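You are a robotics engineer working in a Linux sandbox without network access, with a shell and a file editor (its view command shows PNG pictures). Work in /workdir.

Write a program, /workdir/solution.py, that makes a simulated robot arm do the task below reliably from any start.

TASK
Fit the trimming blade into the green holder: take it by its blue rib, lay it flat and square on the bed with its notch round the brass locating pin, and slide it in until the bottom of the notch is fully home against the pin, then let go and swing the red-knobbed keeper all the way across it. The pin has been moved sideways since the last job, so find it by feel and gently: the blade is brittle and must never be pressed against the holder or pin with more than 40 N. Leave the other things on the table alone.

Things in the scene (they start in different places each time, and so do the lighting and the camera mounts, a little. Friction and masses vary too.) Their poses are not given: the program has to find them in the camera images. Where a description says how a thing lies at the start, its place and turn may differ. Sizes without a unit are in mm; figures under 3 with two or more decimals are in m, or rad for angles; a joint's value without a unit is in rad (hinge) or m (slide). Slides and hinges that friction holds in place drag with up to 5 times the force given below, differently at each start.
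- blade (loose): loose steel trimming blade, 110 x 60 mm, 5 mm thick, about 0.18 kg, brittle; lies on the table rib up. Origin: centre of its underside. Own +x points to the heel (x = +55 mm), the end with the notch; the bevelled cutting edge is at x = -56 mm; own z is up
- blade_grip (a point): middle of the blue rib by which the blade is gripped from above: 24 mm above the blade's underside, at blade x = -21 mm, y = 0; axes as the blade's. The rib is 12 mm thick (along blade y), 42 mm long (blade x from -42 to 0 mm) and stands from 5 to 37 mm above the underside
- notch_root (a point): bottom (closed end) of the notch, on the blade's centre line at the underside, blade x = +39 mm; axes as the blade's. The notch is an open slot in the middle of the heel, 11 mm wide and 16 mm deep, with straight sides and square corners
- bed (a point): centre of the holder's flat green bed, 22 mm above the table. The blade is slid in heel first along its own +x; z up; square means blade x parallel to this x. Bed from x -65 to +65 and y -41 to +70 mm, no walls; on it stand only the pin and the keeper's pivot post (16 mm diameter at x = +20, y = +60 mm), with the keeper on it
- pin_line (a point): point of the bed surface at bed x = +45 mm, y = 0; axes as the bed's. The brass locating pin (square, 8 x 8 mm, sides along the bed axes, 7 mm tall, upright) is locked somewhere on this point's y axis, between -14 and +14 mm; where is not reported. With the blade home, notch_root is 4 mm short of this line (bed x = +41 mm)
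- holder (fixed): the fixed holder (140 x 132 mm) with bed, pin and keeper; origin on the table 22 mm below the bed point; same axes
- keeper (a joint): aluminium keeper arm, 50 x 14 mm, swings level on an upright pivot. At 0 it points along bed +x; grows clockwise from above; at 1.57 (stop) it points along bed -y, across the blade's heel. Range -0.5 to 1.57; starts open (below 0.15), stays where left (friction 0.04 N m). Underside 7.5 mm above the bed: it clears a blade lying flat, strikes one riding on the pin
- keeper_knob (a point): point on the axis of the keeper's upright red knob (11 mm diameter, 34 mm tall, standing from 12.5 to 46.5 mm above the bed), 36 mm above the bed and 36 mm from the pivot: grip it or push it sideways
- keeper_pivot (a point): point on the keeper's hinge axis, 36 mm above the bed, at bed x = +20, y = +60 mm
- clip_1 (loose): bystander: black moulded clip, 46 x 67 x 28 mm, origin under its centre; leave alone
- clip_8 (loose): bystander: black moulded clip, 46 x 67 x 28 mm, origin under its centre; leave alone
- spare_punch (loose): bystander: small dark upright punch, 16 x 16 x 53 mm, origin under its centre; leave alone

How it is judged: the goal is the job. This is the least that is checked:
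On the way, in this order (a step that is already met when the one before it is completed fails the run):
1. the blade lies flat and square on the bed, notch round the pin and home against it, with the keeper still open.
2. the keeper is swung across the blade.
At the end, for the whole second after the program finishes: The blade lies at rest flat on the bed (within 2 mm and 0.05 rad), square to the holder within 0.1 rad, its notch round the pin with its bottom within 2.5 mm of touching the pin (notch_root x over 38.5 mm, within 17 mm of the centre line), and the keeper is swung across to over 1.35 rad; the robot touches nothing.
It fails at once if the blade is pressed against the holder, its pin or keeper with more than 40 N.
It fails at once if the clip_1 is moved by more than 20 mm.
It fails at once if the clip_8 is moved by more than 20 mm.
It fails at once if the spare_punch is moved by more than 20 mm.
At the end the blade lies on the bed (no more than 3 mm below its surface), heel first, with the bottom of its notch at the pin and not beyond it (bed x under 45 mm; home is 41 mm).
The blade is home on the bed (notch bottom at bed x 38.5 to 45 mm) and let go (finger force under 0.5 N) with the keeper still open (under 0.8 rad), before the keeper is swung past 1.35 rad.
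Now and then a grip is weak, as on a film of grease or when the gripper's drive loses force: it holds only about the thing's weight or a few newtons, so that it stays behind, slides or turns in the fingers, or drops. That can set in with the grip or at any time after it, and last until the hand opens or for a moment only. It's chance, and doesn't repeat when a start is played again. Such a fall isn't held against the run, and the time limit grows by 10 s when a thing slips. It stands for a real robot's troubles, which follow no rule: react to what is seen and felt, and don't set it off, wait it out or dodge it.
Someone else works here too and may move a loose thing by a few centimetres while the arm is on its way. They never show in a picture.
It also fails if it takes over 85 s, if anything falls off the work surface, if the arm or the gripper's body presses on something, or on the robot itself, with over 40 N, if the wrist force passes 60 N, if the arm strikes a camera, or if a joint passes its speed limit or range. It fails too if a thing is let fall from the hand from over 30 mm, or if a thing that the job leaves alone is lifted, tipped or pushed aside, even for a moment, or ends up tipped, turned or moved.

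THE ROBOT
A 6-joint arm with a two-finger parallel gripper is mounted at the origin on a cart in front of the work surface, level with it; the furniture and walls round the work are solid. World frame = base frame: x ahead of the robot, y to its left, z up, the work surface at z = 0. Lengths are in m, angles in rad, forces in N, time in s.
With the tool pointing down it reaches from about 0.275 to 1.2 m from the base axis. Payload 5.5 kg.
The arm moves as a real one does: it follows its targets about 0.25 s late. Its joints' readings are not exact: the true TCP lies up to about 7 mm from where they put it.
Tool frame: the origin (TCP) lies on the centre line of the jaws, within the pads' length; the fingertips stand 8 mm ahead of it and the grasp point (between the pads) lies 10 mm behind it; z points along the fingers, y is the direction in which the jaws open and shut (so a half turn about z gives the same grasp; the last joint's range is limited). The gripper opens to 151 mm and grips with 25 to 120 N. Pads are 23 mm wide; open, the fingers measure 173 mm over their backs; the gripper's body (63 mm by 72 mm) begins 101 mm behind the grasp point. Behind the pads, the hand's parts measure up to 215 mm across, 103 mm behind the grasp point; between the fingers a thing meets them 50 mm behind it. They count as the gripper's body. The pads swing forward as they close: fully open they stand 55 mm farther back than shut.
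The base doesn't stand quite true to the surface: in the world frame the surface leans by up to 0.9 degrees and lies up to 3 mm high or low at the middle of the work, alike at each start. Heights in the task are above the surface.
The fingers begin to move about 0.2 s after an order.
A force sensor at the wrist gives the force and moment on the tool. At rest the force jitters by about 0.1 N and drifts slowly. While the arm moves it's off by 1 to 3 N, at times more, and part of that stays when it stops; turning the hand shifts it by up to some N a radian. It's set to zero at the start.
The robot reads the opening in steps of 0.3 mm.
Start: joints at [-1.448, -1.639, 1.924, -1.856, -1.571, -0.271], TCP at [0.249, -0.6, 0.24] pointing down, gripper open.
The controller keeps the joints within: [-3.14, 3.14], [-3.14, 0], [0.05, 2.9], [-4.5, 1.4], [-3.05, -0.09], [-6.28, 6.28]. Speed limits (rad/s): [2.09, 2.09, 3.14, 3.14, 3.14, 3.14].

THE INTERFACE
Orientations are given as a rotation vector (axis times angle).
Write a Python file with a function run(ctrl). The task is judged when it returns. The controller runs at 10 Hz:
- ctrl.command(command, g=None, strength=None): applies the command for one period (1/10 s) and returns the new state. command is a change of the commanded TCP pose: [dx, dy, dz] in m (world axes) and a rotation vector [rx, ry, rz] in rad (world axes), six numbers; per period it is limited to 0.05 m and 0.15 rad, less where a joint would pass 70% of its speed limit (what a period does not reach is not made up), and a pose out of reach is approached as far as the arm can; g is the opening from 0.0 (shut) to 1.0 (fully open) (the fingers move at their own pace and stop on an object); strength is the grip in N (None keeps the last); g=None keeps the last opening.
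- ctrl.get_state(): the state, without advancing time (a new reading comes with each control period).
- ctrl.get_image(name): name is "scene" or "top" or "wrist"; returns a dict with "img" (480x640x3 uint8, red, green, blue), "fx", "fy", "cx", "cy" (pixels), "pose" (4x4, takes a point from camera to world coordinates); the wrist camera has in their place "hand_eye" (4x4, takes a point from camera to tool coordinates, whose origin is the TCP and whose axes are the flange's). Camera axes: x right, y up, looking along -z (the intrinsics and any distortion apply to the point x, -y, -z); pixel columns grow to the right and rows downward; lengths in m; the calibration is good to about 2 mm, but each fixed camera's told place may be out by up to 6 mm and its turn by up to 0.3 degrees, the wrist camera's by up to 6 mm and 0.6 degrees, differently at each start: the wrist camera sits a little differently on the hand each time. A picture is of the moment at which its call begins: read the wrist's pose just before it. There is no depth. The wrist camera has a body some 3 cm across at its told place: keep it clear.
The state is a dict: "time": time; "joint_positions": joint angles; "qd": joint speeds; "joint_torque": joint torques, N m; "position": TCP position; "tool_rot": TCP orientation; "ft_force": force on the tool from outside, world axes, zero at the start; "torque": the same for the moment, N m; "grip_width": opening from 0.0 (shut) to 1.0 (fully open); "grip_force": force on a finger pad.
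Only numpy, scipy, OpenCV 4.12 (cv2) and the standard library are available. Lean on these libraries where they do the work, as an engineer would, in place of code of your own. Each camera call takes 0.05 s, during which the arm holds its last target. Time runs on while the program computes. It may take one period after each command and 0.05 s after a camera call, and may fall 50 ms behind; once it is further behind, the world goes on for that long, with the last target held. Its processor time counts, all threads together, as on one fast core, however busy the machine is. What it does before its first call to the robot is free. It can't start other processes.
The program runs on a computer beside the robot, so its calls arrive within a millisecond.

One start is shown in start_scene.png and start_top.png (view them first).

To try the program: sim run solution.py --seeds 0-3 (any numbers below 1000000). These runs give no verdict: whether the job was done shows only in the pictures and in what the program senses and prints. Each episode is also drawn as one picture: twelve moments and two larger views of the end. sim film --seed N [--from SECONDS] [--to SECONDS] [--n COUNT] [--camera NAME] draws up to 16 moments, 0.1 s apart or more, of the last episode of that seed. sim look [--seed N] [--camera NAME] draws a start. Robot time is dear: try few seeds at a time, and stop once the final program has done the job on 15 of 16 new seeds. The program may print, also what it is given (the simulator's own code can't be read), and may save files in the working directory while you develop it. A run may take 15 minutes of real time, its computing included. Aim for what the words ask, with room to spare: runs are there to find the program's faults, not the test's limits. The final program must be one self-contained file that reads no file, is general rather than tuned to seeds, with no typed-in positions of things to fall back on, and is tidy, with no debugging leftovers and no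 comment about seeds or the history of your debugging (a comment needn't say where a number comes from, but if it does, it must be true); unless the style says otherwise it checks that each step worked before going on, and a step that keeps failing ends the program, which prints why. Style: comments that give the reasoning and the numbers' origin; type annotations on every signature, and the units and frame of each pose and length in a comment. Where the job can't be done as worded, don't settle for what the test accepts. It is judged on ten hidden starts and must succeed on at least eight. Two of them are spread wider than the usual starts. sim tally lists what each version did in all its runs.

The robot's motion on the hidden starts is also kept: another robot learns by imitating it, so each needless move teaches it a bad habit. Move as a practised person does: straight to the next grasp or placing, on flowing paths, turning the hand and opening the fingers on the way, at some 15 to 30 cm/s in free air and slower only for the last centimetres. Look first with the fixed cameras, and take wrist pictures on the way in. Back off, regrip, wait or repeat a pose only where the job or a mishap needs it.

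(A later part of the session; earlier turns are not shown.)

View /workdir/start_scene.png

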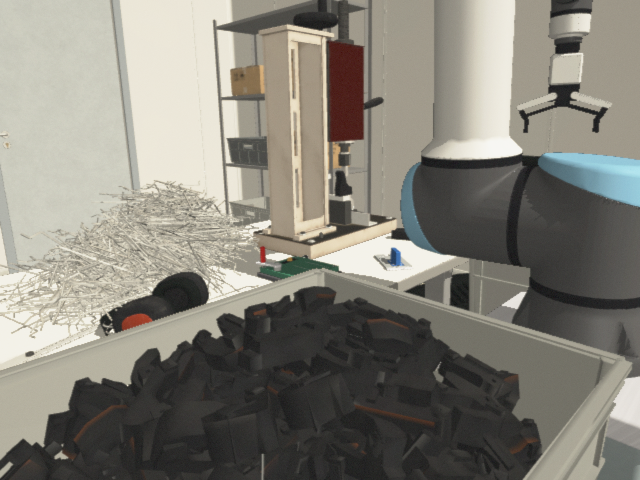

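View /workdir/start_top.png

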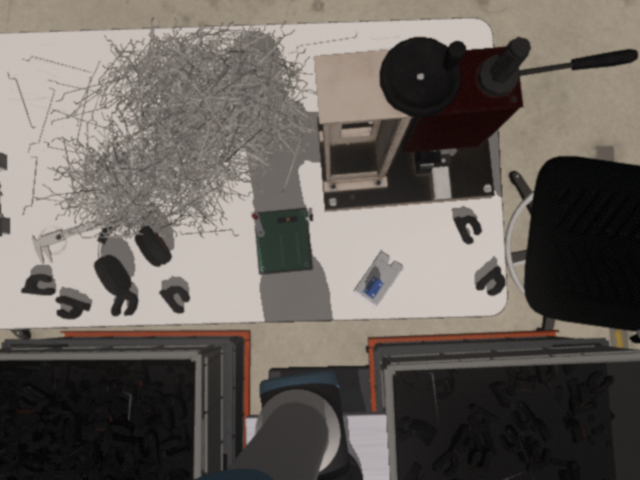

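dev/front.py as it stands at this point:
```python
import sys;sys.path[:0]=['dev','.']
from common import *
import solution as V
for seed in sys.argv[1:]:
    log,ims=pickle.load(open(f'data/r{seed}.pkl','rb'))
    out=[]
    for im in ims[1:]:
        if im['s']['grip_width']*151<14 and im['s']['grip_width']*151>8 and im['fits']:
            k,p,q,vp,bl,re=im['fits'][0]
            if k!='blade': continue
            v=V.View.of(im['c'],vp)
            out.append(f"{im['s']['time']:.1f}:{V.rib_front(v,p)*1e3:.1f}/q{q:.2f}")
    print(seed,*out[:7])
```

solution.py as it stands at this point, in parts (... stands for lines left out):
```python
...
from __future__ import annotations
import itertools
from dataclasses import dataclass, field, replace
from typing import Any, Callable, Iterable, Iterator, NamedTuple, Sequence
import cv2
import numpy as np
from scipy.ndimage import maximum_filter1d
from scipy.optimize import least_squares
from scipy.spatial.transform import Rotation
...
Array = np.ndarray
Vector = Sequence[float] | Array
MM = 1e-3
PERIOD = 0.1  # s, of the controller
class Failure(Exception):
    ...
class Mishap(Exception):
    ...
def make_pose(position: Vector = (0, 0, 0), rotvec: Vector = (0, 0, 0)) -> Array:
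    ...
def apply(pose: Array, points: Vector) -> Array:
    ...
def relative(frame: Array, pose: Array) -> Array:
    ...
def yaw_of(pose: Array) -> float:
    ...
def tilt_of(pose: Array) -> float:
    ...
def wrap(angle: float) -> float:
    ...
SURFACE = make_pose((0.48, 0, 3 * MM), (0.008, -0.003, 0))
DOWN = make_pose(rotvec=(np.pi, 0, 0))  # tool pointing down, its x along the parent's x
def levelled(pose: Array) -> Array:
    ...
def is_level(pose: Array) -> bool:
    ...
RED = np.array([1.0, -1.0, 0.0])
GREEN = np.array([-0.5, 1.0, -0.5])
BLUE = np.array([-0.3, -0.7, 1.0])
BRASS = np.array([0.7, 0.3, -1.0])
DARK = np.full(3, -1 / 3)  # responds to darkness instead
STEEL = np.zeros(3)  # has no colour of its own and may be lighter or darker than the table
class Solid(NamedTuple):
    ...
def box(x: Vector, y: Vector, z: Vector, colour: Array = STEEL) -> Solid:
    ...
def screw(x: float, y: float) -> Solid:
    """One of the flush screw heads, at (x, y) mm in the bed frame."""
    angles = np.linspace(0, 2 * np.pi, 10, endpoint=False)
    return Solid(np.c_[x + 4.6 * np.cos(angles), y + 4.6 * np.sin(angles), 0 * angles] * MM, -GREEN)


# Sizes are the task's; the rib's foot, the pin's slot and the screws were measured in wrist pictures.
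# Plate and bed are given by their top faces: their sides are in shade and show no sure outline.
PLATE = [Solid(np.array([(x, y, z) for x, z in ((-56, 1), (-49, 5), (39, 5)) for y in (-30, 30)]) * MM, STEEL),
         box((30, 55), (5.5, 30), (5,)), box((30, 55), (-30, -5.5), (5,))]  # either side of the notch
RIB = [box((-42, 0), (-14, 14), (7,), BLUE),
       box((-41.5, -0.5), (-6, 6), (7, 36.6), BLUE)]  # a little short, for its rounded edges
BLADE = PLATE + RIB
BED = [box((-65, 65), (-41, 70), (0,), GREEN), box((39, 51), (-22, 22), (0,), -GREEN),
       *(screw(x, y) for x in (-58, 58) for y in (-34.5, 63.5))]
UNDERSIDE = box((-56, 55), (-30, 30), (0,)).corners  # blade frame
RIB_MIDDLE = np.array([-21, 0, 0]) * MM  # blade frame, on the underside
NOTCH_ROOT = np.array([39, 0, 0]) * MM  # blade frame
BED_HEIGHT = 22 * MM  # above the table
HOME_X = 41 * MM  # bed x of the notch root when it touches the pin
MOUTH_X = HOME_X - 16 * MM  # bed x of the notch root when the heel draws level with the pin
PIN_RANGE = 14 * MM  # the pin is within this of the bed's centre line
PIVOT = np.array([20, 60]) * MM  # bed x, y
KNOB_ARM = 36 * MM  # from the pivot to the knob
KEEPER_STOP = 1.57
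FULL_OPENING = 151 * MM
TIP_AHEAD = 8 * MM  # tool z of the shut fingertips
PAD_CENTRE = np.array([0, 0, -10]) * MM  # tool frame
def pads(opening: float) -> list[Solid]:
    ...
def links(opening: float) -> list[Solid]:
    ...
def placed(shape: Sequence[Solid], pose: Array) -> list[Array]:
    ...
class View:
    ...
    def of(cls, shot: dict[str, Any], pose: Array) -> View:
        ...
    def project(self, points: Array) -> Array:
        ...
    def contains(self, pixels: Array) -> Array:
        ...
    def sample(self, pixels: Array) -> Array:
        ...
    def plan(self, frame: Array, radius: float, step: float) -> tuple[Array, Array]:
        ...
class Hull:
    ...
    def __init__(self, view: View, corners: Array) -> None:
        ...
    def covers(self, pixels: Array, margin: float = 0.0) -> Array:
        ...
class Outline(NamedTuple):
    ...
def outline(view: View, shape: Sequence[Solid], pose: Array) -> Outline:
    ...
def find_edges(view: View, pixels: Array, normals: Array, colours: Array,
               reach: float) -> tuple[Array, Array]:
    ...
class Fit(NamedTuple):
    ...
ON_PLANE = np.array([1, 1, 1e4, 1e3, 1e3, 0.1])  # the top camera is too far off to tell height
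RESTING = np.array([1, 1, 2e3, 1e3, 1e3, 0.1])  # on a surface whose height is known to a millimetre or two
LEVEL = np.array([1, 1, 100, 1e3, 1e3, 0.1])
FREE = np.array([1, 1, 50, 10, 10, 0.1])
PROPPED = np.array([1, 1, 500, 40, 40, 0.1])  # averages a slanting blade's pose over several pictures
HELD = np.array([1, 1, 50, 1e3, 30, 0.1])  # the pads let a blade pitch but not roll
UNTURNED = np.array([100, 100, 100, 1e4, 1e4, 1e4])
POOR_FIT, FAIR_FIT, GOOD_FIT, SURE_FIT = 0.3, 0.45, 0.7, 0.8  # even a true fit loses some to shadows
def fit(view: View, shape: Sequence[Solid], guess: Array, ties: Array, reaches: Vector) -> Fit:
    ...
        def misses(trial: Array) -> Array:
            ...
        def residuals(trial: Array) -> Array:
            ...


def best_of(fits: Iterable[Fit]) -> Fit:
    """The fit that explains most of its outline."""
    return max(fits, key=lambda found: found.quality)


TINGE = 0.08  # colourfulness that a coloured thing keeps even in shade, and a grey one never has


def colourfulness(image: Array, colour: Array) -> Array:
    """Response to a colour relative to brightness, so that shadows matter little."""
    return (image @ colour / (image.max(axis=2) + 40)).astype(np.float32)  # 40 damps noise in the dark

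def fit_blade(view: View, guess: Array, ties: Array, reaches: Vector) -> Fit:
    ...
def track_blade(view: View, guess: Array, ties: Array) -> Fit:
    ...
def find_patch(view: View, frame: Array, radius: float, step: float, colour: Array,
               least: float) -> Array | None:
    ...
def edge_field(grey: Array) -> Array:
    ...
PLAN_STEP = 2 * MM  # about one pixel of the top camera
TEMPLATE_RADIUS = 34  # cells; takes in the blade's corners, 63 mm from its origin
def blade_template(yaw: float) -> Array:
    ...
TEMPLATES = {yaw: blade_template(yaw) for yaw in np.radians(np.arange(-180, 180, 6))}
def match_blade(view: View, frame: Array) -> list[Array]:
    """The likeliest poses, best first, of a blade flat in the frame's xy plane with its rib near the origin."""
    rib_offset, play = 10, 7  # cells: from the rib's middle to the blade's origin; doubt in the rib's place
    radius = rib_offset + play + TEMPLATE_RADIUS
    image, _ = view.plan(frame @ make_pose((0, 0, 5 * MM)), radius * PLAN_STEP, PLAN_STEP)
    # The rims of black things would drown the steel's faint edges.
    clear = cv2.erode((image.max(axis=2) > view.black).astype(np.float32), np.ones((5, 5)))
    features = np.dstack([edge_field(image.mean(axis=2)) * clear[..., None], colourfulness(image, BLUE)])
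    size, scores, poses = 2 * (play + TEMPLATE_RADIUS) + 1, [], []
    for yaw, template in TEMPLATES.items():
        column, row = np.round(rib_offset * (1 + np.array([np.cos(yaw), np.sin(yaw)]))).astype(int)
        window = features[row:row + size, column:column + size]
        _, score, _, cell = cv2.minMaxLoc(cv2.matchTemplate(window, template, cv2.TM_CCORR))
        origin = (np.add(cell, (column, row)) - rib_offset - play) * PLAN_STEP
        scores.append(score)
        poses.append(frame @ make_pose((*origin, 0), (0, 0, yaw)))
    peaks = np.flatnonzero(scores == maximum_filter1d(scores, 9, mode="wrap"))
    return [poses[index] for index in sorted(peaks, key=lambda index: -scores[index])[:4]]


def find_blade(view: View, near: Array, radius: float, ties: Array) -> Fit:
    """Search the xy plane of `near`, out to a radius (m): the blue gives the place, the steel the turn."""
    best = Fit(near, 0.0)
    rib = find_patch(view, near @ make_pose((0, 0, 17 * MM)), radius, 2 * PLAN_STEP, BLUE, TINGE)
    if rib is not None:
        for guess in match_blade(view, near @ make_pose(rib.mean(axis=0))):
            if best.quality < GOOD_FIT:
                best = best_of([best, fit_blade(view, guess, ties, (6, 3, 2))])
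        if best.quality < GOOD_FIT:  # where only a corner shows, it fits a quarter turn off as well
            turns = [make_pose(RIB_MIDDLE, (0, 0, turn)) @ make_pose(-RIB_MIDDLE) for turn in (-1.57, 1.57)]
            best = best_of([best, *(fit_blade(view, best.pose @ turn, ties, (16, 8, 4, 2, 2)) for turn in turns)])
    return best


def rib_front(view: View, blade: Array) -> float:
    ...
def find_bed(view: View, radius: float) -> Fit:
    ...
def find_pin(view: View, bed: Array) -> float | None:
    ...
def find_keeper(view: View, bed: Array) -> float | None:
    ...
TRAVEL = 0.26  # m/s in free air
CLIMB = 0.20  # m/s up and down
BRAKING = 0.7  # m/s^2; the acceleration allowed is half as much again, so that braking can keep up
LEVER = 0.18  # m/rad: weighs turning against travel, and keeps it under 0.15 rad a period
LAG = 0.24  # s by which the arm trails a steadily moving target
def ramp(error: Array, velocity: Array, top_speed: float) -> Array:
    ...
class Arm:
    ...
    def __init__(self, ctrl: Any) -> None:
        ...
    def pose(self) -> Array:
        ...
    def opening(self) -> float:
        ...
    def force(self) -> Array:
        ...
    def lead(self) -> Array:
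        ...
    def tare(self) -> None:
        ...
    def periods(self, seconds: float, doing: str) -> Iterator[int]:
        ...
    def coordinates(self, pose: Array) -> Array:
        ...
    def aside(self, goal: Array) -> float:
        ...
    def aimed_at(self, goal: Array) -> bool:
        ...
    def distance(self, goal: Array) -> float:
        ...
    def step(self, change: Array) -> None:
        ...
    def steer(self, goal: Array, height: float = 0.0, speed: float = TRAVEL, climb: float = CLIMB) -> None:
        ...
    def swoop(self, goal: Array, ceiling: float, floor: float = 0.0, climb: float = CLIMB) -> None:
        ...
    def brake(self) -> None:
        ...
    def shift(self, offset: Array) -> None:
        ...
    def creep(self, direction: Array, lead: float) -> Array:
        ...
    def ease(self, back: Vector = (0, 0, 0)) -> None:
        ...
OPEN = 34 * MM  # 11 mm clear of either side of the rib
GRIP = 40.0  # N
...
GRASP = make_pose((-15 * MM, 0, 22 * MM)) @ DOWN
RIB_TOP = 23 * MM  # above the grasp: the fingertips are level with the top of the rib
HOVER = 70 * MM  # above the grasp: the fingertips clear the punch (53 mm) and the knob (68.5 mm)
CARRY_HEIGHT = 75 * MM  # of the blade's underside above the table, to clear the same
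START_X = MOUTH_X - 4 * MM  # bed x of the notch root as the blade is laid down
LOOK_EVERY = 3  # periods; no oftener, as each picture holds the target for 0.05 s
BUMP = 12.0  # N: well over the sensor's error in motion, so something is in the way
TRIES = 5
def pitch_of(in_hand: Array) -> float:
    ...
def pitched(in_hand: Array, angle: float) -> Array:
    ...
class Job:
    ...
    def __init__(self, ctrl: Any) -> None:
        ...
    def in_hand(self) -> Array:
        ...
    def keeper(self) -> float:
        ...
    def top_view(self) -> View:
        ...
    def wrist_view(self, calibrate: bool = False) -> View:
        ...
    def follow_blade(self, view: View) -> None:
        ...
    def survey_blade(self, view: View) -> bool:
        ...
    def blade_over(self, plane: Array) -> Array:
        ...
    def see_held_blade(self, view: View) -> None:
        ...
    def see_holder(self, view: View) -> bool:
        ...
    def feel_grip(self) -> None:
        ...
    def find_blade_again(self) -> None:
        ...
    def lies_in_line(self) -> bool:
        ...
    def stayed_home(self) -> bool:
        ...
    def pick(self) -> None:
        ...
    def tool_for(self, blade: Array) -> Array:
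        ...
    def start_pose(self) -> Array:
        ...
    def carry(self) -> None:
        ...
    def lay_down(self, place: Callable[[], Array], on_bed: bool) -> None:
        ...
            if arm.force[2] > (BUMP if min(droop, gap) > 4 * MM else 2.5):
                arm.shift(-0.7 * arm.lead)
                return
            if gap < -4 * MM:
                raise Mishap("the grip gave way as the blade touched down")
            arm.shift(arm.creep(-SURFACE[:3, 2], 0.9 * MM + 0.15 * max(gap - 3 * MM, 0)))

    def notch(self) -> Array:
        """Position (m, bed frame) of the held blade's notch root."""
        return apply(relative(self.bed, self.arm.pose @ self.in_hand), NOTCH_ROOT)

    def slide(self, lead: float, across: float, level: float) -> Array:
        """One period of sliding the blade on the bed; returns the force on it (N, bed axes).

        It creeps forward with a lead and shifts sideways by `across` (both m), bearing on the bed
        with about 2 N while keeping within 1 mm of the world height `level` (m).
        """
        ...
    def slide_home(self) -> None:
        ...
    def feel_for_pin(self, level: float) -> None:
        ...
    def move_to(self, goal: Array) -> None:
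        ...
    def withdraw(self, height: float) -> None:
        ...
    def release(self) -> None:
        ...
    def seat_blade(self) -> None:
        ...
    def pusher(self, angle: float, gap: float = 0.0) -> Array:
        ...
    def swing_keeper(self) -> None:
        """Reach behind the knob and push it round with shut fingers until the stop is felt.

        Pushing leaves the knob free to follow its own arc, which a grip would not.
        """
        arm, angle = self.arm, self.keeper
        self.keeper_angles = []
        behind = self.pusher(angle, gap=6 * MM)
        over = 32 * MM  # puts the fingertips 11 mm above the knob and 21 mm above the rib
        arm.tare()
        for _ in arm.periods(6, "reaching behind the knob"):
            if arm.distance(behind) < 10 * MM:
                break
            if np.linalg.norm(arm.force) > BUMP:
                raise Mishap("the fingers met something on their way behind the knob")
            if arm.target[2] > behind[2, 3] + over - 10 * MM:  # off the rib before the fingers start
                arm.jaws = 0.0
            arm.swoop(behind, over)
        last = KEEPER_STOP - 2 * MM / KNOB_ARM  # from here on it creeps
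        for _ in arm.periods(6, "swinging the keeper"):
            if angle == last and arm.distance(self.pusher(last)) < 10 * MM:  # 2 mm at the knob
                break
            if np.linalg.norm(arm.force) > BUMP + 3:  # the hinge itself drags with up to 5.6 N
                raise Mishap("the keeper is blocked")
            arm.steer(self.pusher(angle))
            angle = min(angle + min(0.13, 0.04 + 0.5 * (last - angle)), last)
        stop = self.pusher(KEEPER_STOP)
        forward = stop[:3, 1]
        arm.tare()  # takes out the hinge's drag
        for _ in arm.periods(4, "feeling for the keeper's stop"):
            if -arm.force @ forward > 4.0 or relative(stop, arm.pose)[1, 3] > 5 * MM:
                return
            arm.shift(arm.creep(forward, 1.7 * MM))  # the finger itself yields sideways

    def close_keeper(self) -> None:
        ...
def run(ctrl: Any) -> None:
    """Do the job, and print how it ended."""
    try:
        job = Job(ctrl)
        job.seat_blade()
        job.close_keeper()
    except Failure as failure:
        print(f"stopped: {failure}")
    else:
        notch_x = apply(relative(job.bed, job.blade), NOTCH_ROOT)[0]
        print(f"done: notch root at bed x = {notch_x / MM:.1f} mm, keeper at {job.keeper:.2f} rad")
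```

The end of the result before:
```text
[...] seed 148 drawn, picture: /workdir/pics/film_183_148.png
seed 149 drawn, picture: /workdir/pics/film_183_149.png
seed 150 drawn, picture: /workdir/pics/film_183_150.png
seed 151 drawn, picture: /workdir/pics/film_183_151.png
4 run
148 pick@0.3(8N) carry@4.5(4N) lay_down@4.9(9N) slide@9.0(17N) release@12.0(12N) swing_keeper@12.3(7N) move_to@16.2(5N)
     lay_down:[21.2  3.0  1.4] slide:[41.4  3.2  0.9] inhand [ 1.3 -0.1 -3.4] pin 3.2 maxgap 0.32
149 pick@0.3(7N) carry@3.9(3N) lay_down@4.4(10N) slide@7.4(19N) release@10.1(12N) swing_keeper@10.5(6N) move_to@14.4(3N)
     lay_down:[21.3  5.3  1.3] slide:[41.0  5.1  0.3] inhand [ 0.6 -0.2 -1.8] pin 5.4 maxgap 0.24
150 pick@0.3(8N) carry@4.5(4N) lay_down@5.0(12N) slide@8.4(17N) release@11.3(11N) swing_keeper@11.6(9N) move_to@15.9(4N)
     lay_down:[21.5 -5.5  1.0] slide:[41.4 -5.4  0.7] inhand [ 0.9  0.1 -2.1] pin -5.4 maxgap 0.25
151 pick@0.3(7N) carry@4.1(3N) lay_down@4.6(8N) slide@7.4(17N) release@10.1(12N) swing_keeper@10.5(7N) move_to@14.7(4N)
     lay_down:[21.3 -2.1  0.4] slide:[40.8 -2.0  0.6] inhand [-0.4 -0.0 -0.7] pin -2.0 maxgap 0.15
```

```bash
cd /workdir && python3 - <<'E'
import pickle,sys,numpy as np
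sys.path[:0]=['dev','.']
for seed,t in [(140,2.7),(141,1.8),(144,1.5),(147,2.3),(149,1.7),(68,1.8)]:
    log,ims=pickle.load(open(f'data/r{seed}.pkl','rb'))
    e=min(log,key=lambda e:abs(e['s']['time']-t))
    d=e['s']['position']-log[0]['blade'][:3,3]
    print(seed,np.round(d*1e3),round(np.linalg.norm(d)*1e3))
E
awk 'length>110{print FILENAME": "FNR": "length}' solution.py; wc -l solution.py; python3 -m pyflakes solution.py 2>&1 | head; sed -n 585,900p solution.py
```

```text
140 [ -77. -173.  178.] 260
141 [ -76. -181.  163.] 255
144 [-132. -197.  174.] 294
147 [ -81. -177.  189.] 271
149 [ -65. -162.  157.] 235
68 [-155. -146.  165.] 270
solution.py: 121: 111
solution.py: 394: 112
solution.py: 423: 114
solution.py: 684: 113
solution.py: 788: 111
solution.py: 898: 111
1104 solution.py
    def shift(self, offset: Array) -> None:
        """Shift the target position (m, world axes) over one period."""
        self.step(np.r_[offset, 0, 0, 0])

    def creep(self, direction: Array, lead: float) -> Array:
        """A period's shift (m, world axes) along a unit direction that keeps to a lead (m).

        The servo yields like a spring of some 15 N/mm, so a short lead bounds the force of a contact.
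        """
        stride = lead * PERIOD / LAG
        return direction * np.clip(lead + stride - self.lead @ direction, 0, stride)

    def ease(self, back: Vector = (0, 0, 0)) -> None:
        """Unload a contact: draw the target back to the tool, and by `back` (m, world axes) beyond."""
        self.shift(np.asarray(back) - self.lead)
        self.velocity[:] = 0


# -------------------------------------------------------------------------------------------- job

OPEN = 34 * MM  # 11 mm clear of either side of the rib
GRIP = 40.0  # N
# Tool pose in the blade frame: towards the rib's heel end, which is nearest the blade's centre of
# mass, with the fingertips 7 mm above the rib's foot and the camera over the heel.
GRASP = make_pose((-15 * MM, 0, 22 * MM)) @ DOWN
RIB_TOP = 23 * MM  # above the grasp: the fingertips are level with the top of the rib
HOVER = 70 * MM  # above the grasp: the fingertips clear the punch (53 mm) and the knob (68.5 mm)
CARRY_HEIGHT = 75 * MM  # of the blade's underside above the table, to clear the same
START_X = MOUTH_X - 4 * MM  # bed x of the notch root as the blade is laid down
LOOK_EVERY = 3  # periods; no oftener, as each picture holds the target for 0.05 s
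BUMP = 12.0  # N: well over the sensor's error in motion, so something is in the way
TRIES = 5


def pitch_of(in_hand: Array) -> float:
    """How far (rad) a blade's heel droops, from its pose in the tool frame."""
    return float(np.arcsin(in_hand[2, 0]))


def pitched(in_hand: Array, angle: float) -> Array:
    """A blade's pose in the tool frame after its heel has risen by an angle (rad) about the pads."""
    return make_pose(PAD_CENTRE, (0, angle, 0)) @ make_pose(-PAD_CENTRE) @ in_hand


class Job:
    """What is known about the scene, and the steps that do the job."""

    def __init__(self, ctrl: Any) -> None:
        self.ctrl = ctrl
        self.arm = Arm(ctrl)
        view = self.top_view()
        bed, blade = find_bed(view, 0.42), find_blade(view, SURFACE, 0.42, ON_PLANE)
        if bed.quality < POOR_FIT:
            raise Failure("the top camera does not show the green holder with its red knob")
        if blade.quality == 0:  # even a poor fit is a place to take the wrist camera to
            raise Failure("the top camera does not show the blade's blue rib")
        self.bed, self.blade = bed.pose, blade.pose  # poses as last seen
        self.sureness = 0.0  # quality of the wrist camera's last accepted fit of the resting blade
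        self.pin_y: float | None = None  # m, bed frame
        self.keeper_angles = [find_keeper(view, self.bed)]  # rad, as seen since it was last pushed
        self.sightings = [np.linalg.inv(GRASP)]  # the held blade's poses (tool frame) since it was gripped
        self.slipped = False  # since then
        self.pad_offsets: list[Array] = []  # m, tool frame: where the pads seem to be, less where they are

    @property
    def in_hand(self) -> Array:
        """The held blade's pose in the tool frame; while it sits firmly, all sightings of it count."""
        return self.sightings[-1] if self.slipped else np.median(self.sightings, axis=0)

    @property
    def keeper(self) -> float:
        """The keeper's angle (rad); the median of three outvotes a picture with the knob half hidden."""
        if not self.keeper_angles:
            raise Failure("the keeper's knob is not to be seen")
        return float(np.median(self.keeper_angles[-3:]))

    # ---- looking

    def top_view(self) -> View:
        """A picture from the top camera."""
        shot = self.ctrl.get_image("top")
        return View.of(shot, shot["pose"])

    def wrist_view(self, calibrate: bool = False) -> View:
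        """A picture from the wrist camera, whose told place is corrected by where the pads appear."""
        tool, opening = self.arm.pose, self.arm.opening
        shot = self.ctrl.get_image("wrist")
        view = View.of(shot, tool @ shot["hand_eye"])
        if calibrate and abs(opening - OPEN) < MM and len(self.pad_offsets) < 5:
            seen = fit(view, pads(opening), tool, UNTURNED, (16, 6, 2))
            offset = relative(tool, seen.pose)[:3, 3]
            if seen.quality > FAIR_FIT and np.linalg.norm(offset) < 12 * MM:  # the most it can be out
                self.pad_offsets.append(offset)
        if self.pad_offsets:
            view.pose = tool @ make_pose(-np.median(self.pad_offsets, axis=0)) @ shot["hand_eye"]
        view.blockers = placed(pads(opening) + links(opening), tool)
        return view

    def follow_blade(self, view: View) -> None:
        """Update the pose of the resting blade; if it fits clearly worse than before, it may have been moved."""
        if outline(view, BLADE, self.blade).share < 0.6:  # still behind the hand
            return
        ties = RESTING if is_level(self.blade) else PROPPED
        seen = track_blade(view, self.blade, ties)
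        if seen.quality < min(GOOD_FIT, (self.sureness or 1.0) - 0.1):
            found = find_blade(view, self.blade, 0.12, ties)
            # Only a clearly better fit may send the hand round to a very different turn.
            turned = abs(yaw_of(relative(self.blade, found.pose))) > 0.5
            if found.quality > (max(seen.quality, 0.5) + 0.08 if turned else seen.quality):
                seen = found
        if seen.quality > FAIR_FIT:
            self.blade = levelled(seen.pose) if is_level(self.blade) else seen.pose
            self.sureness = seen.quality

    def survey_blade(self, view: View) -> bool:
        """Find how the blade lies once out of the hand: on the bed, on the table, or propped between."""
        places = [self.blade_over(plane) for plane in (self.bed, SURFACE)]
        flats = [track_blade(view, place, RESTING) for place in places]
        seen = best_of(flats)
        if seen.quality < SURE_FIT:
            flats += [find_blade(view, place, 0.18, RESTING) for place in places]
            seen = best_of(flats)
            loose = best_of(fit_blade(view, guess, FREE, (16, 8, 4, 2, 2))
                            for guess in (self.blade, *(flat.pose for flat in flats[2:])))
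            if loose.quality > seen.quality + 0.08 and not is_level(loose.pose):
                seen = loose
        if seen.quality < FAIR_FIT:
            return False
        self.blade = levelled(seen.pose) if is_level(seen.pose) else seen.pose
        self.sureness = seen.quality
        return True

    def blade_over(self, plane: Array) -> Array:
        """The blade's last pose, put down flat on a frame's xy plane."""
        local = relative(plane, self.blade)
        return plane @ make_pose((*local[:2, 3], 0), (0, 0, yaw_of(local)))

    def see_held_blade(self, view: View) -> None:
        """Update the blade's pose in the hand, and note whether it has slipped."""
        tool, as_gripped = self.arm.pose, self.sightings[0]
        # Any slide or pitch moves the blue's end off blade x = 0, and shadows do not. A thing in the
        # way can seem to, so a slip counts only once the whole blade is found to have moved.
        suspect = self.slipped or abs(rib_front(view, tool @ as_gripped)) > 2 * MM
        if suspect:
            seen = best_of(fit_blade(view, tool @ pitched(self.in_hand, angle), HELD, (16, 8, 4, 2))
                           for angle in (0, -0.25, -0.5))
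        else:
            seen = fit_blade(view, tool @ as_gripped, LEVEL, (3, 2))
        if seen.quality > FAIR_FIT:
            self.sightings.append(relative(tool, seen.pose))
            moved = apply(self.sightings[-1], NOTCH_ROOT) - apply(as_gripped, NOTCH_ROOT)
            self.slipped |= suspect and np.linalg.norm(moved) > 3 * MM
        self.blade = tool @ self.in_hand

    def see_holder(self, view: View) -> bool:
        """Update the bed's pose, the pin's place and the keeper's angle; False if the bed is not seen."""
        view = replace(view, blockers=view.blockers + placed(BLADE, self.blade))
        seen = fit(view, BED, self.bed, LEVEL, (3, 2))
        if seen.quality < 0.6:  # the top camera and the arm can disagree by two centimetres
            seen = best_of([seen, fit(view, BED, self.bed, LEVEL, (30, 15, 6, 2))])
        if seen.quality < POOR_FIT:
            return False
        self.bed = levelled(seen.pose)
        pin_y, keeper = find_pin(view, self.bed), find_keeper(view, self.bed)
        self.pin_y = self.pin_y if pin_y is None else pin_y
        self.keeper_angles += [] if keeper is None else [keeper]
        return True

    def feel_grip(self) -> None:
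        """Carry the blade's pose along with the hand and note a weak grip; raises Mishap if it is gone."""
        if self.arm.opening < 6 * MM:  # half the rib's thickness
            raise Mishap("the blade is not between the fingers")
        self.blade = self.arm.pose @ self.in_hand
        self.slipped |= self.arm.state["grip_force"] < GRIP / 4

    def find_blade_again(self) -> None:
        """Find the blade after a mishap: from here, or else from high over the place where it was lost."""
        view = self.wrist_view()
        if not self.survey_blade(view):
            # From a little behind the grasp, the fingers do not hide the blade.
            self.move_to(self.blade_over(SURFACE) @ make_pose((-0.04, 0, 2 * HOVER)) @ GRASP)
            view = self.wrist_view()
            if not self.survey_blade(view):
                raise Failure("the blade's rib is not to be seen any more; it may have turned over")
        if np.linalg.norm(relative(self.bed, self.blade)[:2, 3]) < 0.1:
            self.see_holder(view)

    def lies_in_line(self) -> bool:
        """Whether the blade, as last seen, lies flat and square on the bed with its notch facing the pin."""
        local = relative(self.bed, self.blade)
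        x, y, z = apply(local, NOTCH_ROOT)
        miss = abs(y) - PIN_RANGE if self.pin_y is None else abs(y - self.pin_y)
        return (abs(z) < 3 * MM and tilt_of(local) < 0.05 and abs(yaw_of(local)) < 0.05
                and miss < 3 * MM and START_X - 15 * MM < x < HOME_X + 2 * MM)

    def stayed_home(self) -> bool:
        """Check by eye a blade that was felt to be home; True unless a picture shows that it is not."""
        view = self.wrist_view()
        self.see_holder(view)
        seen = track_blade(view, self.blade_over(self.bed), RESTING)
        if seen.quality < GOOD_FIT:  # too much is hidden to overrule the feel
            return True
        self.blade = levelled(seen.pose)
        return self.lies_in_line() and apply(relative(self.bed, self.blade), NOTCH_ROOT)[0] > HOME_X - 1.5 * MM

    # ---- the blade

    def pick(self) -> None:
        """Swoop down on the rib, following the blade in the wrist pictures, and grip it."""
        arm = self.arm
        arm.jaws = OPEN
        # Turn the short way, unless that leaves well over half a turn to make with the blade.
        arm.heading = arm.target[5] / LEVER + wrap(yaw_of(self.blade) - arm.target[5] / LEVER)
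        if abs(arm.heading - yaw_of(self.bed)) > np.pi + 0.3:
            arm.heading = yaw_of(self.bed) + wrap(arm.heading - yaw_of(self.bed))
        arm.tare()
        for count in arm.periods(12, "reaching for the blade"):
            goal = self.blade @ GRASP
            above = arm.pose[2, 3] - goal[2, 3]
            if (count + 1) % LOOK_EVERY == 0 and arm.aside(goal) < 0.15 and above > RIB_TOP:
                self.follow_blade(self.wrist_view(calibrate=True))
                if not self.sureness and arm.distance(make_pose((0, 0, HOVER)) @ goal) < 3 * MM:
                    raise Mishap("the blade is not where it was last seen")
                goal = self.blade @ GRASP
            if arm.aimed_at(goal) and arm.distance(goal) < 6 * MM:  # the rest passes while the fingers start
                break
            if arm.force[2] > BUMP:
                arm.ease()
                self.withdraw(HOVER / 2)
                raise Mishap("the fingers came down on something")
            # Coming from afar, glide down at a slope that passes well over the bins.
            glide = np.clip(arm.target[2] - goal[2, 3], HOVER, HOVER + 0.3 * arm.aside(goal))
            climb = CLIMB
            if 0 < self.sureness < GOOD_FIT and above > RIB_TOP - 4 * MM:
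                # In doubt, a fingertip may meet the rib's top: brake so as to pass it at 15 mm/s.
                room = max(arm.target[2] - goal[2, 3] - RIB_TOP - 8 * MM, 0)
                climb = min(0.015 + 3 * room, CLIMB)
            arm.swoop(goal, glide, 0.0 if self.sureness else HOVER, climb)  # stays high until it has seen
        arm.jaws = 0.0
        for _ in range(8):  # twice the time that shutting takes
            arm.steer(goal)
            if arm.opening < 14 * MM and arm.state["grip_force"] > GRIP / 2:
                break
        # The pads have squared the rib up, so only its place in the hand is in doubt.
        tool = arm.pose
        seen = track_blade(self.wrist_view(), tool @ np.linalg.inv(GRASP), RESTING)
        self.sightings = [relative(tool, seen.pose) if seen.quality > FAIR_FIT else np.linalg.inv(GRASP)]
        self.slipped = False
        self.feel_grip()
        if self.slipped or arm.opening > 14 * MM:
            raise Mishap("the fingers have no firm grip on the rib")

    def tool_for(self, blade: Array) -> Array:
        """Tool pose, square to the table, that puts the held blade's notch where a blade pose has it.

        A blade that has pitched in the fingers is taken as it will lie once pressed flat again.
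        """
        in_hand = pitched(self.in_hand, pitch_of(self.in_hand)) if self.slipped else self.in_hand
        tool = levelled(blade @ make_pose(rotvec=(0, 0, yaw_of(in_hand)))) @ DOWN
        tool[:3, 3] += apply(blade, NOTCH_ROOT) - apply(tool @ in_hand, NOTCH_ROOT)
        return tool

    def start_pose(self) -> Array:
        """Blade pose from which it is slid home: facing the pin, or the end of its range if it is unseen."""
        aim = -PIN_RANGE if self.pin_y is None else self.pin_y
        spare = 6 * MM if self.slipped else 0.0  # a slipping blade is not placed as exactly
        return self.bed @ make_pose(np.array([START_X - spare, aim, 0]) - NOTCH_ROOT)

    def carry(self) -> None:
        """Lift the blade, take it over to the holder and lay it on the bed, just short of the pin.

        If it slips while it is still over the place it came from, it goes back down there.
        """
        arm, origin, start = self.arm, self.blade, self.arm.pose
        rise = CARRY_HEIGHT - relative(SURFACE, origin)[2, 3]
        while arm.target[2] < start[2, 3] + rise - 15 * MM and not self.slipped:
            arm.steer(start, rise)
            self.feel_grip()
        self.see_held_blade(self.wrist_view())
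        if self.slipped and relative(origin, self.blade)[2, 3] < 8 * MM:
            raise Mishap("the grip was weak and the blade stayed behind")
        if self.slipped and is_level(origin):
            self.lay_down(lambda: origin, on_bed=False)
        else:
            arm.heading = yaw_of(self.bed)
            self.lay_down(self.start_pose, on_bed=True)
        if self.slipped:
            raise Mishap("the blade slipped in the fingers and was set down")

    def lay_down(self, place: Callable[[], Array], on_bed: bool) -> None:
        """Bring the held blade over a place, whose pose may be refined on the way, and touch down."""
        arm = self.arm
        seen = not on_bed
        arm.tare()
        for count in arm.periods(12, "carrying the blade"):
            self.feel_grip()
            near = arm.aside(self.tool_for(place())) < 0.1
            if (count + 1) % (LOOK_EVERY if near else 2 * LOOK_EVERY) == 0:
                view = self.wrist_view()
                self.see_held_blade(view)
                if on_bed and near:
                    seen = self.see_holder(view) or seen
            goal = self.tool_for(place())
            margin = (6 if self.slipped else 1.8) * MM  # covers the pictures' error in the blade's height
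            droop = max(-apply(relative(place(), goal @ self.in_hand), UNDERSIDE)[:, 2].min(), 0.0)
            ceiling = CARRY_HEIGHT - relative(SURFACE, place())[2, 3] + droop
            if seen and arm.aside(goal) < 2 * MM and arm.pose[2, 3] - goal[2, 3] < droop + margin + 1.5 * MM:
                break
            if arm.force[2] > BUMP:
                arm.ease()
                if arm.distance(goal) < 5 * MM:  # the surface, a little sooner than the pictures said
                    return
                raise Mishap("the blade came down on something")
            arm.swoop(goal, ceiling, droop + margin if seen else ceiling, CLIMB / 3 if self.slipped else CLIMB)
        arm.tare()
        for _ in arm.periods(8, "feeling for the surface"):
```

```bash
cd /workdir && python3 - <<'E'
import pickle,cv2,numpy as np
d=pickle.load(open('data/s000.pkl','rb'))
print(type(d), d.keys() if isinstance(d,dict) else len(d))
ims=[v['img'] for v in (d.values() if isinstance(d,dict) else d) if isinstance(v,dict) and 'img' in v]
cv2.imwrite('m.png',np.hstack([cv2.resize(i[...,::-1],None,fx=1.5,fy=1.5) for i in ims[:2]]))
E
```

View /workdir/m.png

```text
<class 'dict'> dict_keys(['state', 'top', 'scene', 'wrist'])
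```

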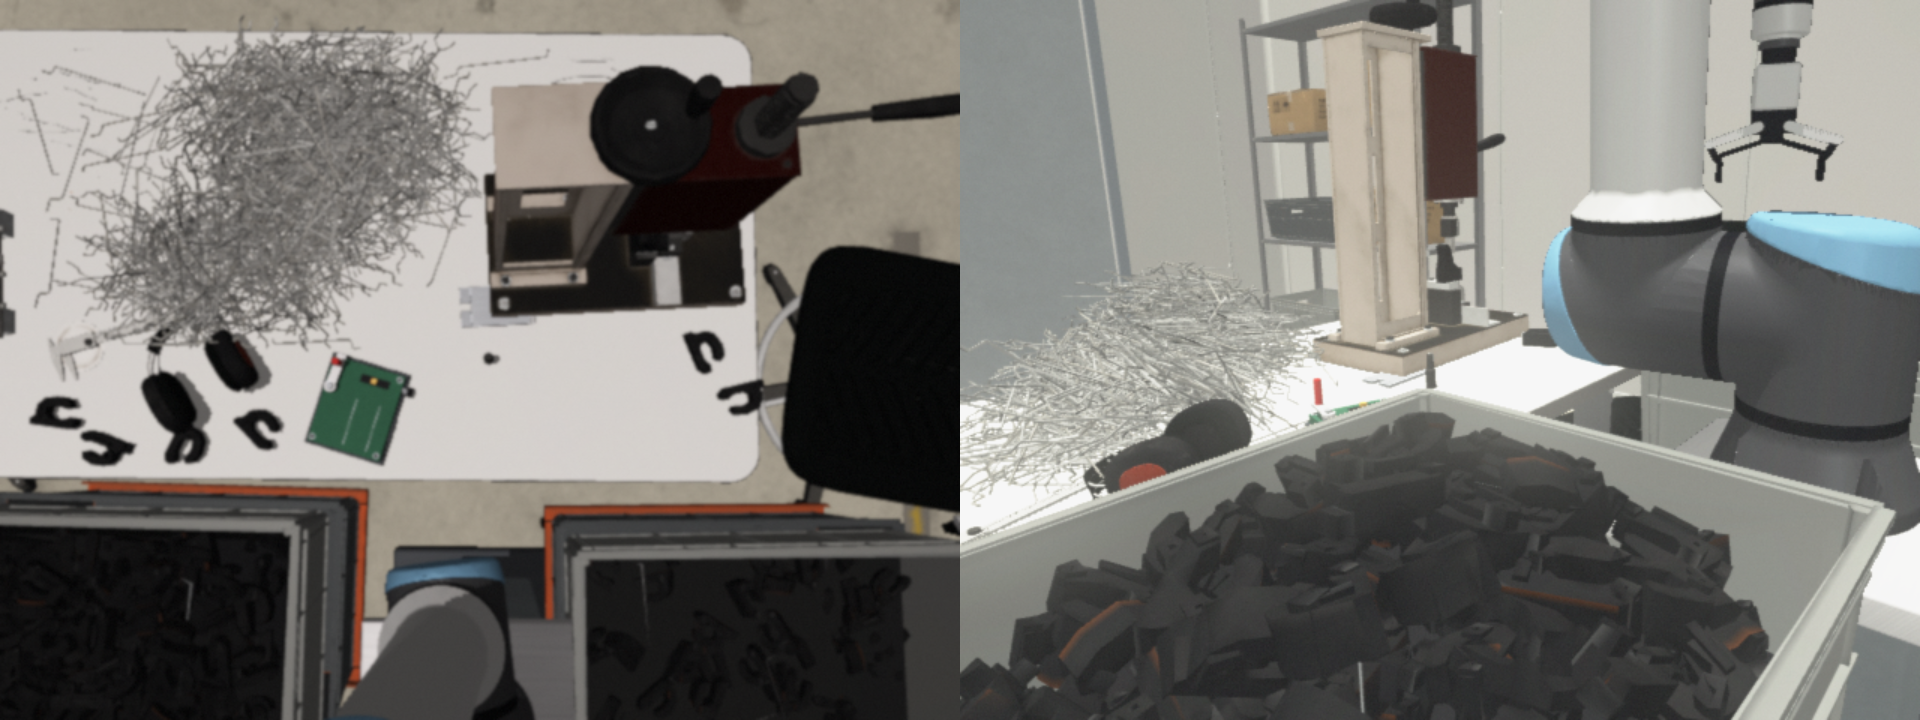

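```bash
cd /workdir && python3 - <<'E'
t=open('solution.py').read()
def rep(a,b,n=1):
    global t
    assert t.count(a)==n,(a,t.count(a))
    t=t.replace(a,b)
rep('''        view = self.top_view()
''','''        shot = ctrl.get_image("top")
        view = View.of(shot, shot["pose"])
''')
a=t.index("    def top_view(");b=t.index("    def wrist_view(")
t=t[:a]+t[b:]
rep('''        bed, blade = find_bed(view, 0.42), find_blade(view, SURFACE, 0.42, ON_PLANE)
''','''        radius = 0.42  # m from the middle of the work: takes in the table's whole depth
        bed, blade = find_bed(view, radius), find_blade(view, SURFACE, radius, ON_PLANE)
''')
rep("# the most it can be out","# else a false fit")
rep("even in shade, and a grey one never has","even in shade, and that grey things do not reach")
rep('''PLATE = [Solid(np.array([(x, y, z) for x, z in ((-56, 1), (-49, 5), (39, 5)) for y in (-30, 30)]) * MM, STEEL),
''','''PROFILE = ((-56, 1), (-49, 5), (39, 5))  # mm, blade x and z: up the bevel, then flat as far as the notch
PLATE = [Solid(np.array([(x, y, z) for x, z in PROFILE for y in (-30, 30)]) * MM, STEEL),
''')
rep('''"""The likeliest poses, best first, of a blade flat in the frame's xy plane with its rib near the origin."""''','''"""Likely poses, best first, of a blade flat in the frame's xy plane with its rib near the origin."""''')
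rep('''            turns = [make_pose(RIB_MIDDLE, (0, 0, turn)) @ make_pose(-RIB_MIDDLE) for turn in (-1.57, 1.57)]
            best = best_of([best, *(fit_blade(view, best.pose @ turn, ties, (16, 8, 4, 2, 2)) for turn in turns)])
''','''            guesses = [best.pose @ make_pose(RIB_MIDDLE, (0, 0, turn)) @ make_pose(-RIB_MIDDLE)
                       for turn in (-np.pi / 2, np.pi / 2)]
            best = best_of([best, *(fit_blade(view, guess, ties, (16, 8, 4, 2, 2)) for guess in guesses)])
''')
rep('''"""Update the pose of the resting blade; if it fits clearly worse than before, it may have been moved."""''','''"""Update the resting blade's pose; if it fits clearly worse than before, it may have been moved."""''')
rep('''        return self.lies_in_line() and apply(relative(self.bed, self.blade), NOTCH_ROOT)[0] > HOME_X - 1.5 * MM
''','''        return self.lies_in_line() and self.notch()[0] > HOME_X - 1.5 * MM
''')
rep('''    def notch(self) -> Array:
        """Position (m, bed frame) of the held blade's notch root."""
        return apply(relative(self.bed, self.arm.pose @ self.in_hand), NOTCH_ROOT)

''','')
rep('''    def lies_in_line(self)''','''    def notch(self) -> Array:
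        """Position (m, bed frame) of the blade's notch root."""
        return apply(relative(self.bed, self.blade), NOTCH_ROOT)

    def lies_in_line(self)''')
rep("        x, y, z = apply(local, NOTCH_ROOT)\n","        x, y, z = self.notch()\n")
rep('''        notch_x = apply(relative(job.bed, job.blade), NOTCH_ROOT)[0]
        print(f"done: notch root at bed x = {notch_x / MM:.1f} mm,''','''        print(f"done: notch root at bed x = {job.notch()[0] / MM:.1f} mm,''')
rep('''            arm.swoop(goal, ceiling, droop + margin if seen else ceiling, CLIMB / 3 if self.slipped else CLIMB)
''','''            floor = droop + margin if seen else ceiling  # stays high until it has seen the bed
            arm.swoop(goal, ceiling, floor, CLIMB / 3 if self.slipped else CLIMB)
''')
rep('''        arm.tare()
        for _ in arm.periods(8, "feeling for the surface"):''','''        self.touch_down(goal, droop)

    def touch_down(self, goal: Array, droop: float) -> None:
        """Creep down to about a tool pose until the blade, drooping by so much (m), is felt to lie flat."""
        arm = self.arm
        arm.tare()
        for _ in arm.periods(8, "feeling for the surface"):''')
rep('''        """Push it round''','''        """Push it round''',0)
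rep('''        """Reach behind the knob and push it round with shut fingers until the stop is felt.

        Pushing leaves the knob free to follow its own arc, which a grip would not.
''','''        """Reach behind the knob and push it round with shut fingers until the stop is felt.

        Pushing leaves the knob free to follow its own arc, which a grip would not. Raises Mishap if
        something is in the way.
''')
rep('''            angle = min(angle + min(0.13, 0.04 + 0.5 * (last - angle)), last)
''','''            # 0.13 rad a period is just under the controller's limit; it slows towards the stop.
            angle = min(angle + min(0.13, 0.04 + 0.5 * (last - angle)), last)
''')
open('solution.py','w').write(t)
E
awk 'length>110{print FILENAME": "FNR": "length}' solution.py; python3 - <<'E'
import ast,re
src=open('/workdir/solution.py').read();tr=ast.parse(src)
for n in ast.walk(tr):
    if isinstance(n,ast.FunctionDef):
        if n.returns is None or any(a.annotation is None for a in n.args.args if a.arg not in('self','cls')): print('unannotated',n.name)
        if len(re.findall(r'\b'+n.name+r'\b',src))<2: print('unused',n.name)
for n in tr.body:
    if isinstance(n,ast.Assign):
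        for x in ast.walk(n.targets[0]):
            if isinstance(x,ast.Name) and len(re.findall(r'\b'+x.id+r'\b',src))<2: print('unused',x.id)
    if isinstance(n,(ast.Import,ast.ImportFrom)):
        for a in n.names:
            if len(re.findall(r'\b'+(a.asname or a.name)+r'\b',src))<2: print('unused import',a.name)
E
sed -n '/def lay_down/,/def move_to/p' solution.py
```

```text
unused import annotations
    def lay_down(self, place: Callable[[], Array], on_bed: bool) -> None:
        """Bring the held blade over a place, whose pose may be refined on the way, and touch down."""
        arm = self.arm
        seen = not on_bed
        arm.tare()
        for count in arm.periods(12, "carrying the blade"):
            self.feel_grip()
            near = arm.aside(self.tool_for(place())) < 0.1
            if (count + 1) % (LOOK_EVERY if near else 2 * LOOK_EVERY) == 0:
                view = self.wrist_view()
                self.see_held_blade(view)
                if on_bed and near:
                    seen = self.see_holder(view) or seen
            goal = self.tool_for(place())
            margin = (6 if self.slipped else 1.8) * MM  # covers the pictures' error in the blade's height
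            droop = max(-apply(relative(place(), goal @ self.in_hand), UNDERSIDE)[:, 2].min(), 0.0)
            ceiling = CARRY_HEIGHT - relative(SURFACE, place())[2, 3] + droop
            if seen and arm.aside(goal) < 2 * MM and arm.pose[2, 3] - goal[2, 3] < droop + margin + 1.5 * MM:
                break
            if arm.force[2] > BUMP:
                arm.ease()
                if arm.distance(goal) < 5 * MM:  # the surface, a little sooner than the pictures said
                    return
                raise Mishap("the blade came down on something")
            floor = droop + margin if seen else ceiling  # stays high until it has seen the bed
            arm.swoop(goal, ceiling, floor, CLIMB / 3 if self.slipped else CLIMB)
        self.touch_down(goal, droop)

    def touch_down(self, goal: Array, droop: float) -> None:
        """Creep down to about a tool pose until the blade, drooping by so much (m), is felt to lie flat."""
        arm = self.arm
        arm.tare()
        for _ in arm.periods(8, "feeling for the surface"):
            self.feel_grip()
            gap = arm.pose[2, 3] - goal[2, 3]
            # Pressing a drooping blade flat turns it in the fingers, which takes more than a touch.
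            if arm.force[2] > (BUMP if min(droop, gap) > 4 * MM else 2.5):
                arm.shift(-0.7 * arm.lead)
                return
            if gap < -4 * MM:
                raise Mishap("the grip gave way as the blade touched down")
            arm.shift(arm.creep(-SURFACE[:3, 2], 0.9 * MM + 0.15 * max(gap - 3 * MM, 0)))

    def slide(self, lead: float, across: float, level: float) -> Array:
        """One period of sliding the blade on the bed; returns the force on it (N, bed axes).

        It creeps forward with a lead and shifts sideways by `across` (both m), bearing on the bed
        with about 2 N while keeping within 1 mm of the world height `level` (m).
        """
        arm, axes = self.arm, self.bed[:3, :3]
        # A fifth of the servo's compliance each period is as fast as its lag allows.
        rise = np.clip((arm.force @ axes[:, 2] - 2.0) * 0.013 * MM, -0.1 * MM, 0.2 * MM)
        rise = np.clip(arm.target[2] + rise, level - MM, level + MM) - arm.target[2]
        arm.shift(arm.creep(axes[:, 0], lead) + axes @ (0, across, rise))
        self.feel_grip()
        return arm.force @ axes

    def slide_home(self) -> None:
        """Slide the blade forward until the bottom of its notch is felt against the pin."""
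        arm = self.arm
        level = arm.pose[2, 3]
        force = np.zeros(3)
        for count in arm.periods(25, "sliding the blade home"):
            x, _, _ = self.notch()
            if count % (2 * LOOK_EVERY) == 0 and force[0] > -2.5 and x < HOME_X - 2 * MM:  # not while feeling
                view = self.wrist_view()
                self.see_held_blade(view)
                self.see_holder(view)
            if self.slipped:
                raise Mishap("the blade slipped in the fingers")
            x, y, _ = self.notch()
            if x > HOME_X + 3 * MM:
                raise Mishap("the pin was not felt at the bottom of the notch")
            if force[0] < -4.0:  # N: clear of the drag on the bed
                if x > HOME_X - 3 * MM:
                    arm.ease(back=-0.2 * MM * self.bed[:3, 0])  # what the fingers have yielded
                    return
                if abs(x - MOUTH_X) > 3 * MM:
                    arm.ease()
                    raise Mishap("the blade jammed on its way in")
                self.feel_for_pin(level)
                force = np.zeros(3)
                continue
            if x < MOUTH_X - 1.5 * MM and self.pin_y is not None:
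                across = 0.5 * (self.pin_y - y - arm.lead @ self.bed[:3, 1])
            else:  # give way to the sides of the notch
                across = 0.03 * MM * force[1]
            # Slow wherever the pin may be met: at the heel, and at the bottom of the notch.
            free = (HOME_X if x > MOUTH_X + 0.7 * MM else MOUTH_X) - x - 1.2 * MM
            force = self.slide(0.85 * MM + 0.5 * max(free, 0), np.clip(across, -MM, MM), level)

    def feel_for_pin(self, level: float) -> None:
        """With the heel bearing lightly on the pin, run it sideways until the notch slips over the pin."""
        arm, sideways = self.arm, self.bed[:3, 1]
        blocked_x, blocked_y, _ = self.notch()
        arm.ease()
        ends = [PIN_RANGE + 2 * MM, -PIN_RANGE - 2 * MM]  # bed y
        if self.pin_y is not None:  # the aim was only just off, so try close by first
            ends = [blocked_y + 4 * MM, blocked_y - 4 * MM, *ends]
        for end in ends:
            side = np.sign(end - self.notch()[1])
            for _ in arm.periods(9, "feeling for the pin"):
                # At 5 mm/s the notch's 3 mm of play takes 0.6 s to pass the pin: time to creep 1 mm in.
                force = self.slide(0.5 * MM, side * 0.5 * MM, level)
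                x, y, _ = self.notch()
                if np.linalg.norm(force) > 2 * BUMP:
                    arm.ease()
                    raise Mishap("the blade caught while feeling for the pin")
                if force[0] < -3.0:
                    blocked_x = x
                elif x > blocked_x + 0.6 * MM:
                    self.pin_y = y
                    arm.shift(-sideways * (arm.lead @ sideways))
                    return
                if side * (end - y) < 0:
                    break
        arm.ease()
        raise Mishap("the notch did not find the pin")

    def move_to(self, goal: Array) -> None:
```

```bash
cd /workdir && python3 - <<'E'
t=open('solution.py').read()
a='''            free = (HOME_X if x > MOUTH_X + 0.7 * MM else MOUTH_X) - x - 1.2 * MM
'''
assert a in t
t=t.replace(a,'''            entered = x > MOUTH_X + (2.5 if self.pin_y is None else 1.0) * MM  # warier if it is unseen
            free = (HOME_X if entered else MOUTH_X) - x - 1.2 * MM
''')
open('solution.py','w').write(t)
E
sim run solution.py --seeds 200-205
```

```text
seed 200: ran (17.72 s, 0.12 s of it while the program computed)
  peaks (forces smoothed over 0.04 s; joint_speed as a share of its limit): {'wrist_N': 17.77, 'joint_speed': 0.42}
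  printed:
    done: notch root at bed x = 40.7 mm, keeper at 1.58 rad
seed 201: ran (17.06 s, 0.36 s of it while the program computed)
  peaks (forces smoothed over 0.04 s; joint_speed as a share of its limit): {'wrist_N': 12.81, 'joint_speed': 0.38}
  printed:
    done: notch root at bed x = 41.0 mm, keeper at 1.57 rad
seed 202: ran (16.07 s, 0.12 s of it while the program computed)
  peaks (forces smoothed over 0.04 s; joint_speed as a share of its limit): {'wrist_N': 11.68, 'joint_speed': 0.38}
  printed:
    done: notch root at bed x = 40.8 mm, keeper at 1.57 rad
seed 203: ran (22.72 s, 0.23 s of it while the program computed)
  peaks (forces smoothed over 0.04 s; joint_speed as a share of its limit): {'wrist_N': 14.74, 'joint_speed': 0.41}; upsets: ['blade was moved 23 mm at 2.6 s']
  printed:
    4.7 s: the grip was weak and the blade stayed behind
    6.7 s: the blade is not between the fingers
    done: notch root at bed x = 40.9 mm, keeper at 1.57 rad
seed 204: ran (18.62 s, 0.12 s of it while the program computed)
  peaks (forces smoothed over 0.04 s; joint_speed as a share of its limit): {'wrist_N': 15.8, 'joint_speed': 0.42}
  printed:
    done: notch root at bed x = 40.9 mm, keeper at 1.58 rad
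seed 205: ran (17.38 s, 0.23 s of it while the program computed)
  peaks (forces smoothed over 0.04 s; joint_speed as a share of its limit): {'wrist_N': 16.6, 'joint_speed': 0.38}; upsets: ['blade was moved 21 mm at 2.2 s']
  printed:
    done: notch root at bed x = 40.9 mm, keeper at 1.57 rad
seed 200 drawn, picture: /workdir/pics/film_189_200.png
seed 201 drawn, picture: /workdir/pics/film_189_201.png
seed 202 drawn, picture: /workdir/pics/film_189_202.png
seed 203 drawn, picture: /workdir/pics/film_189_203.png
seed 204 drawn, picture: /workdir/pics/film_189_204.png
seed 205 drawn, picture: /workdir/pics/film_189_205.png
6 run
```

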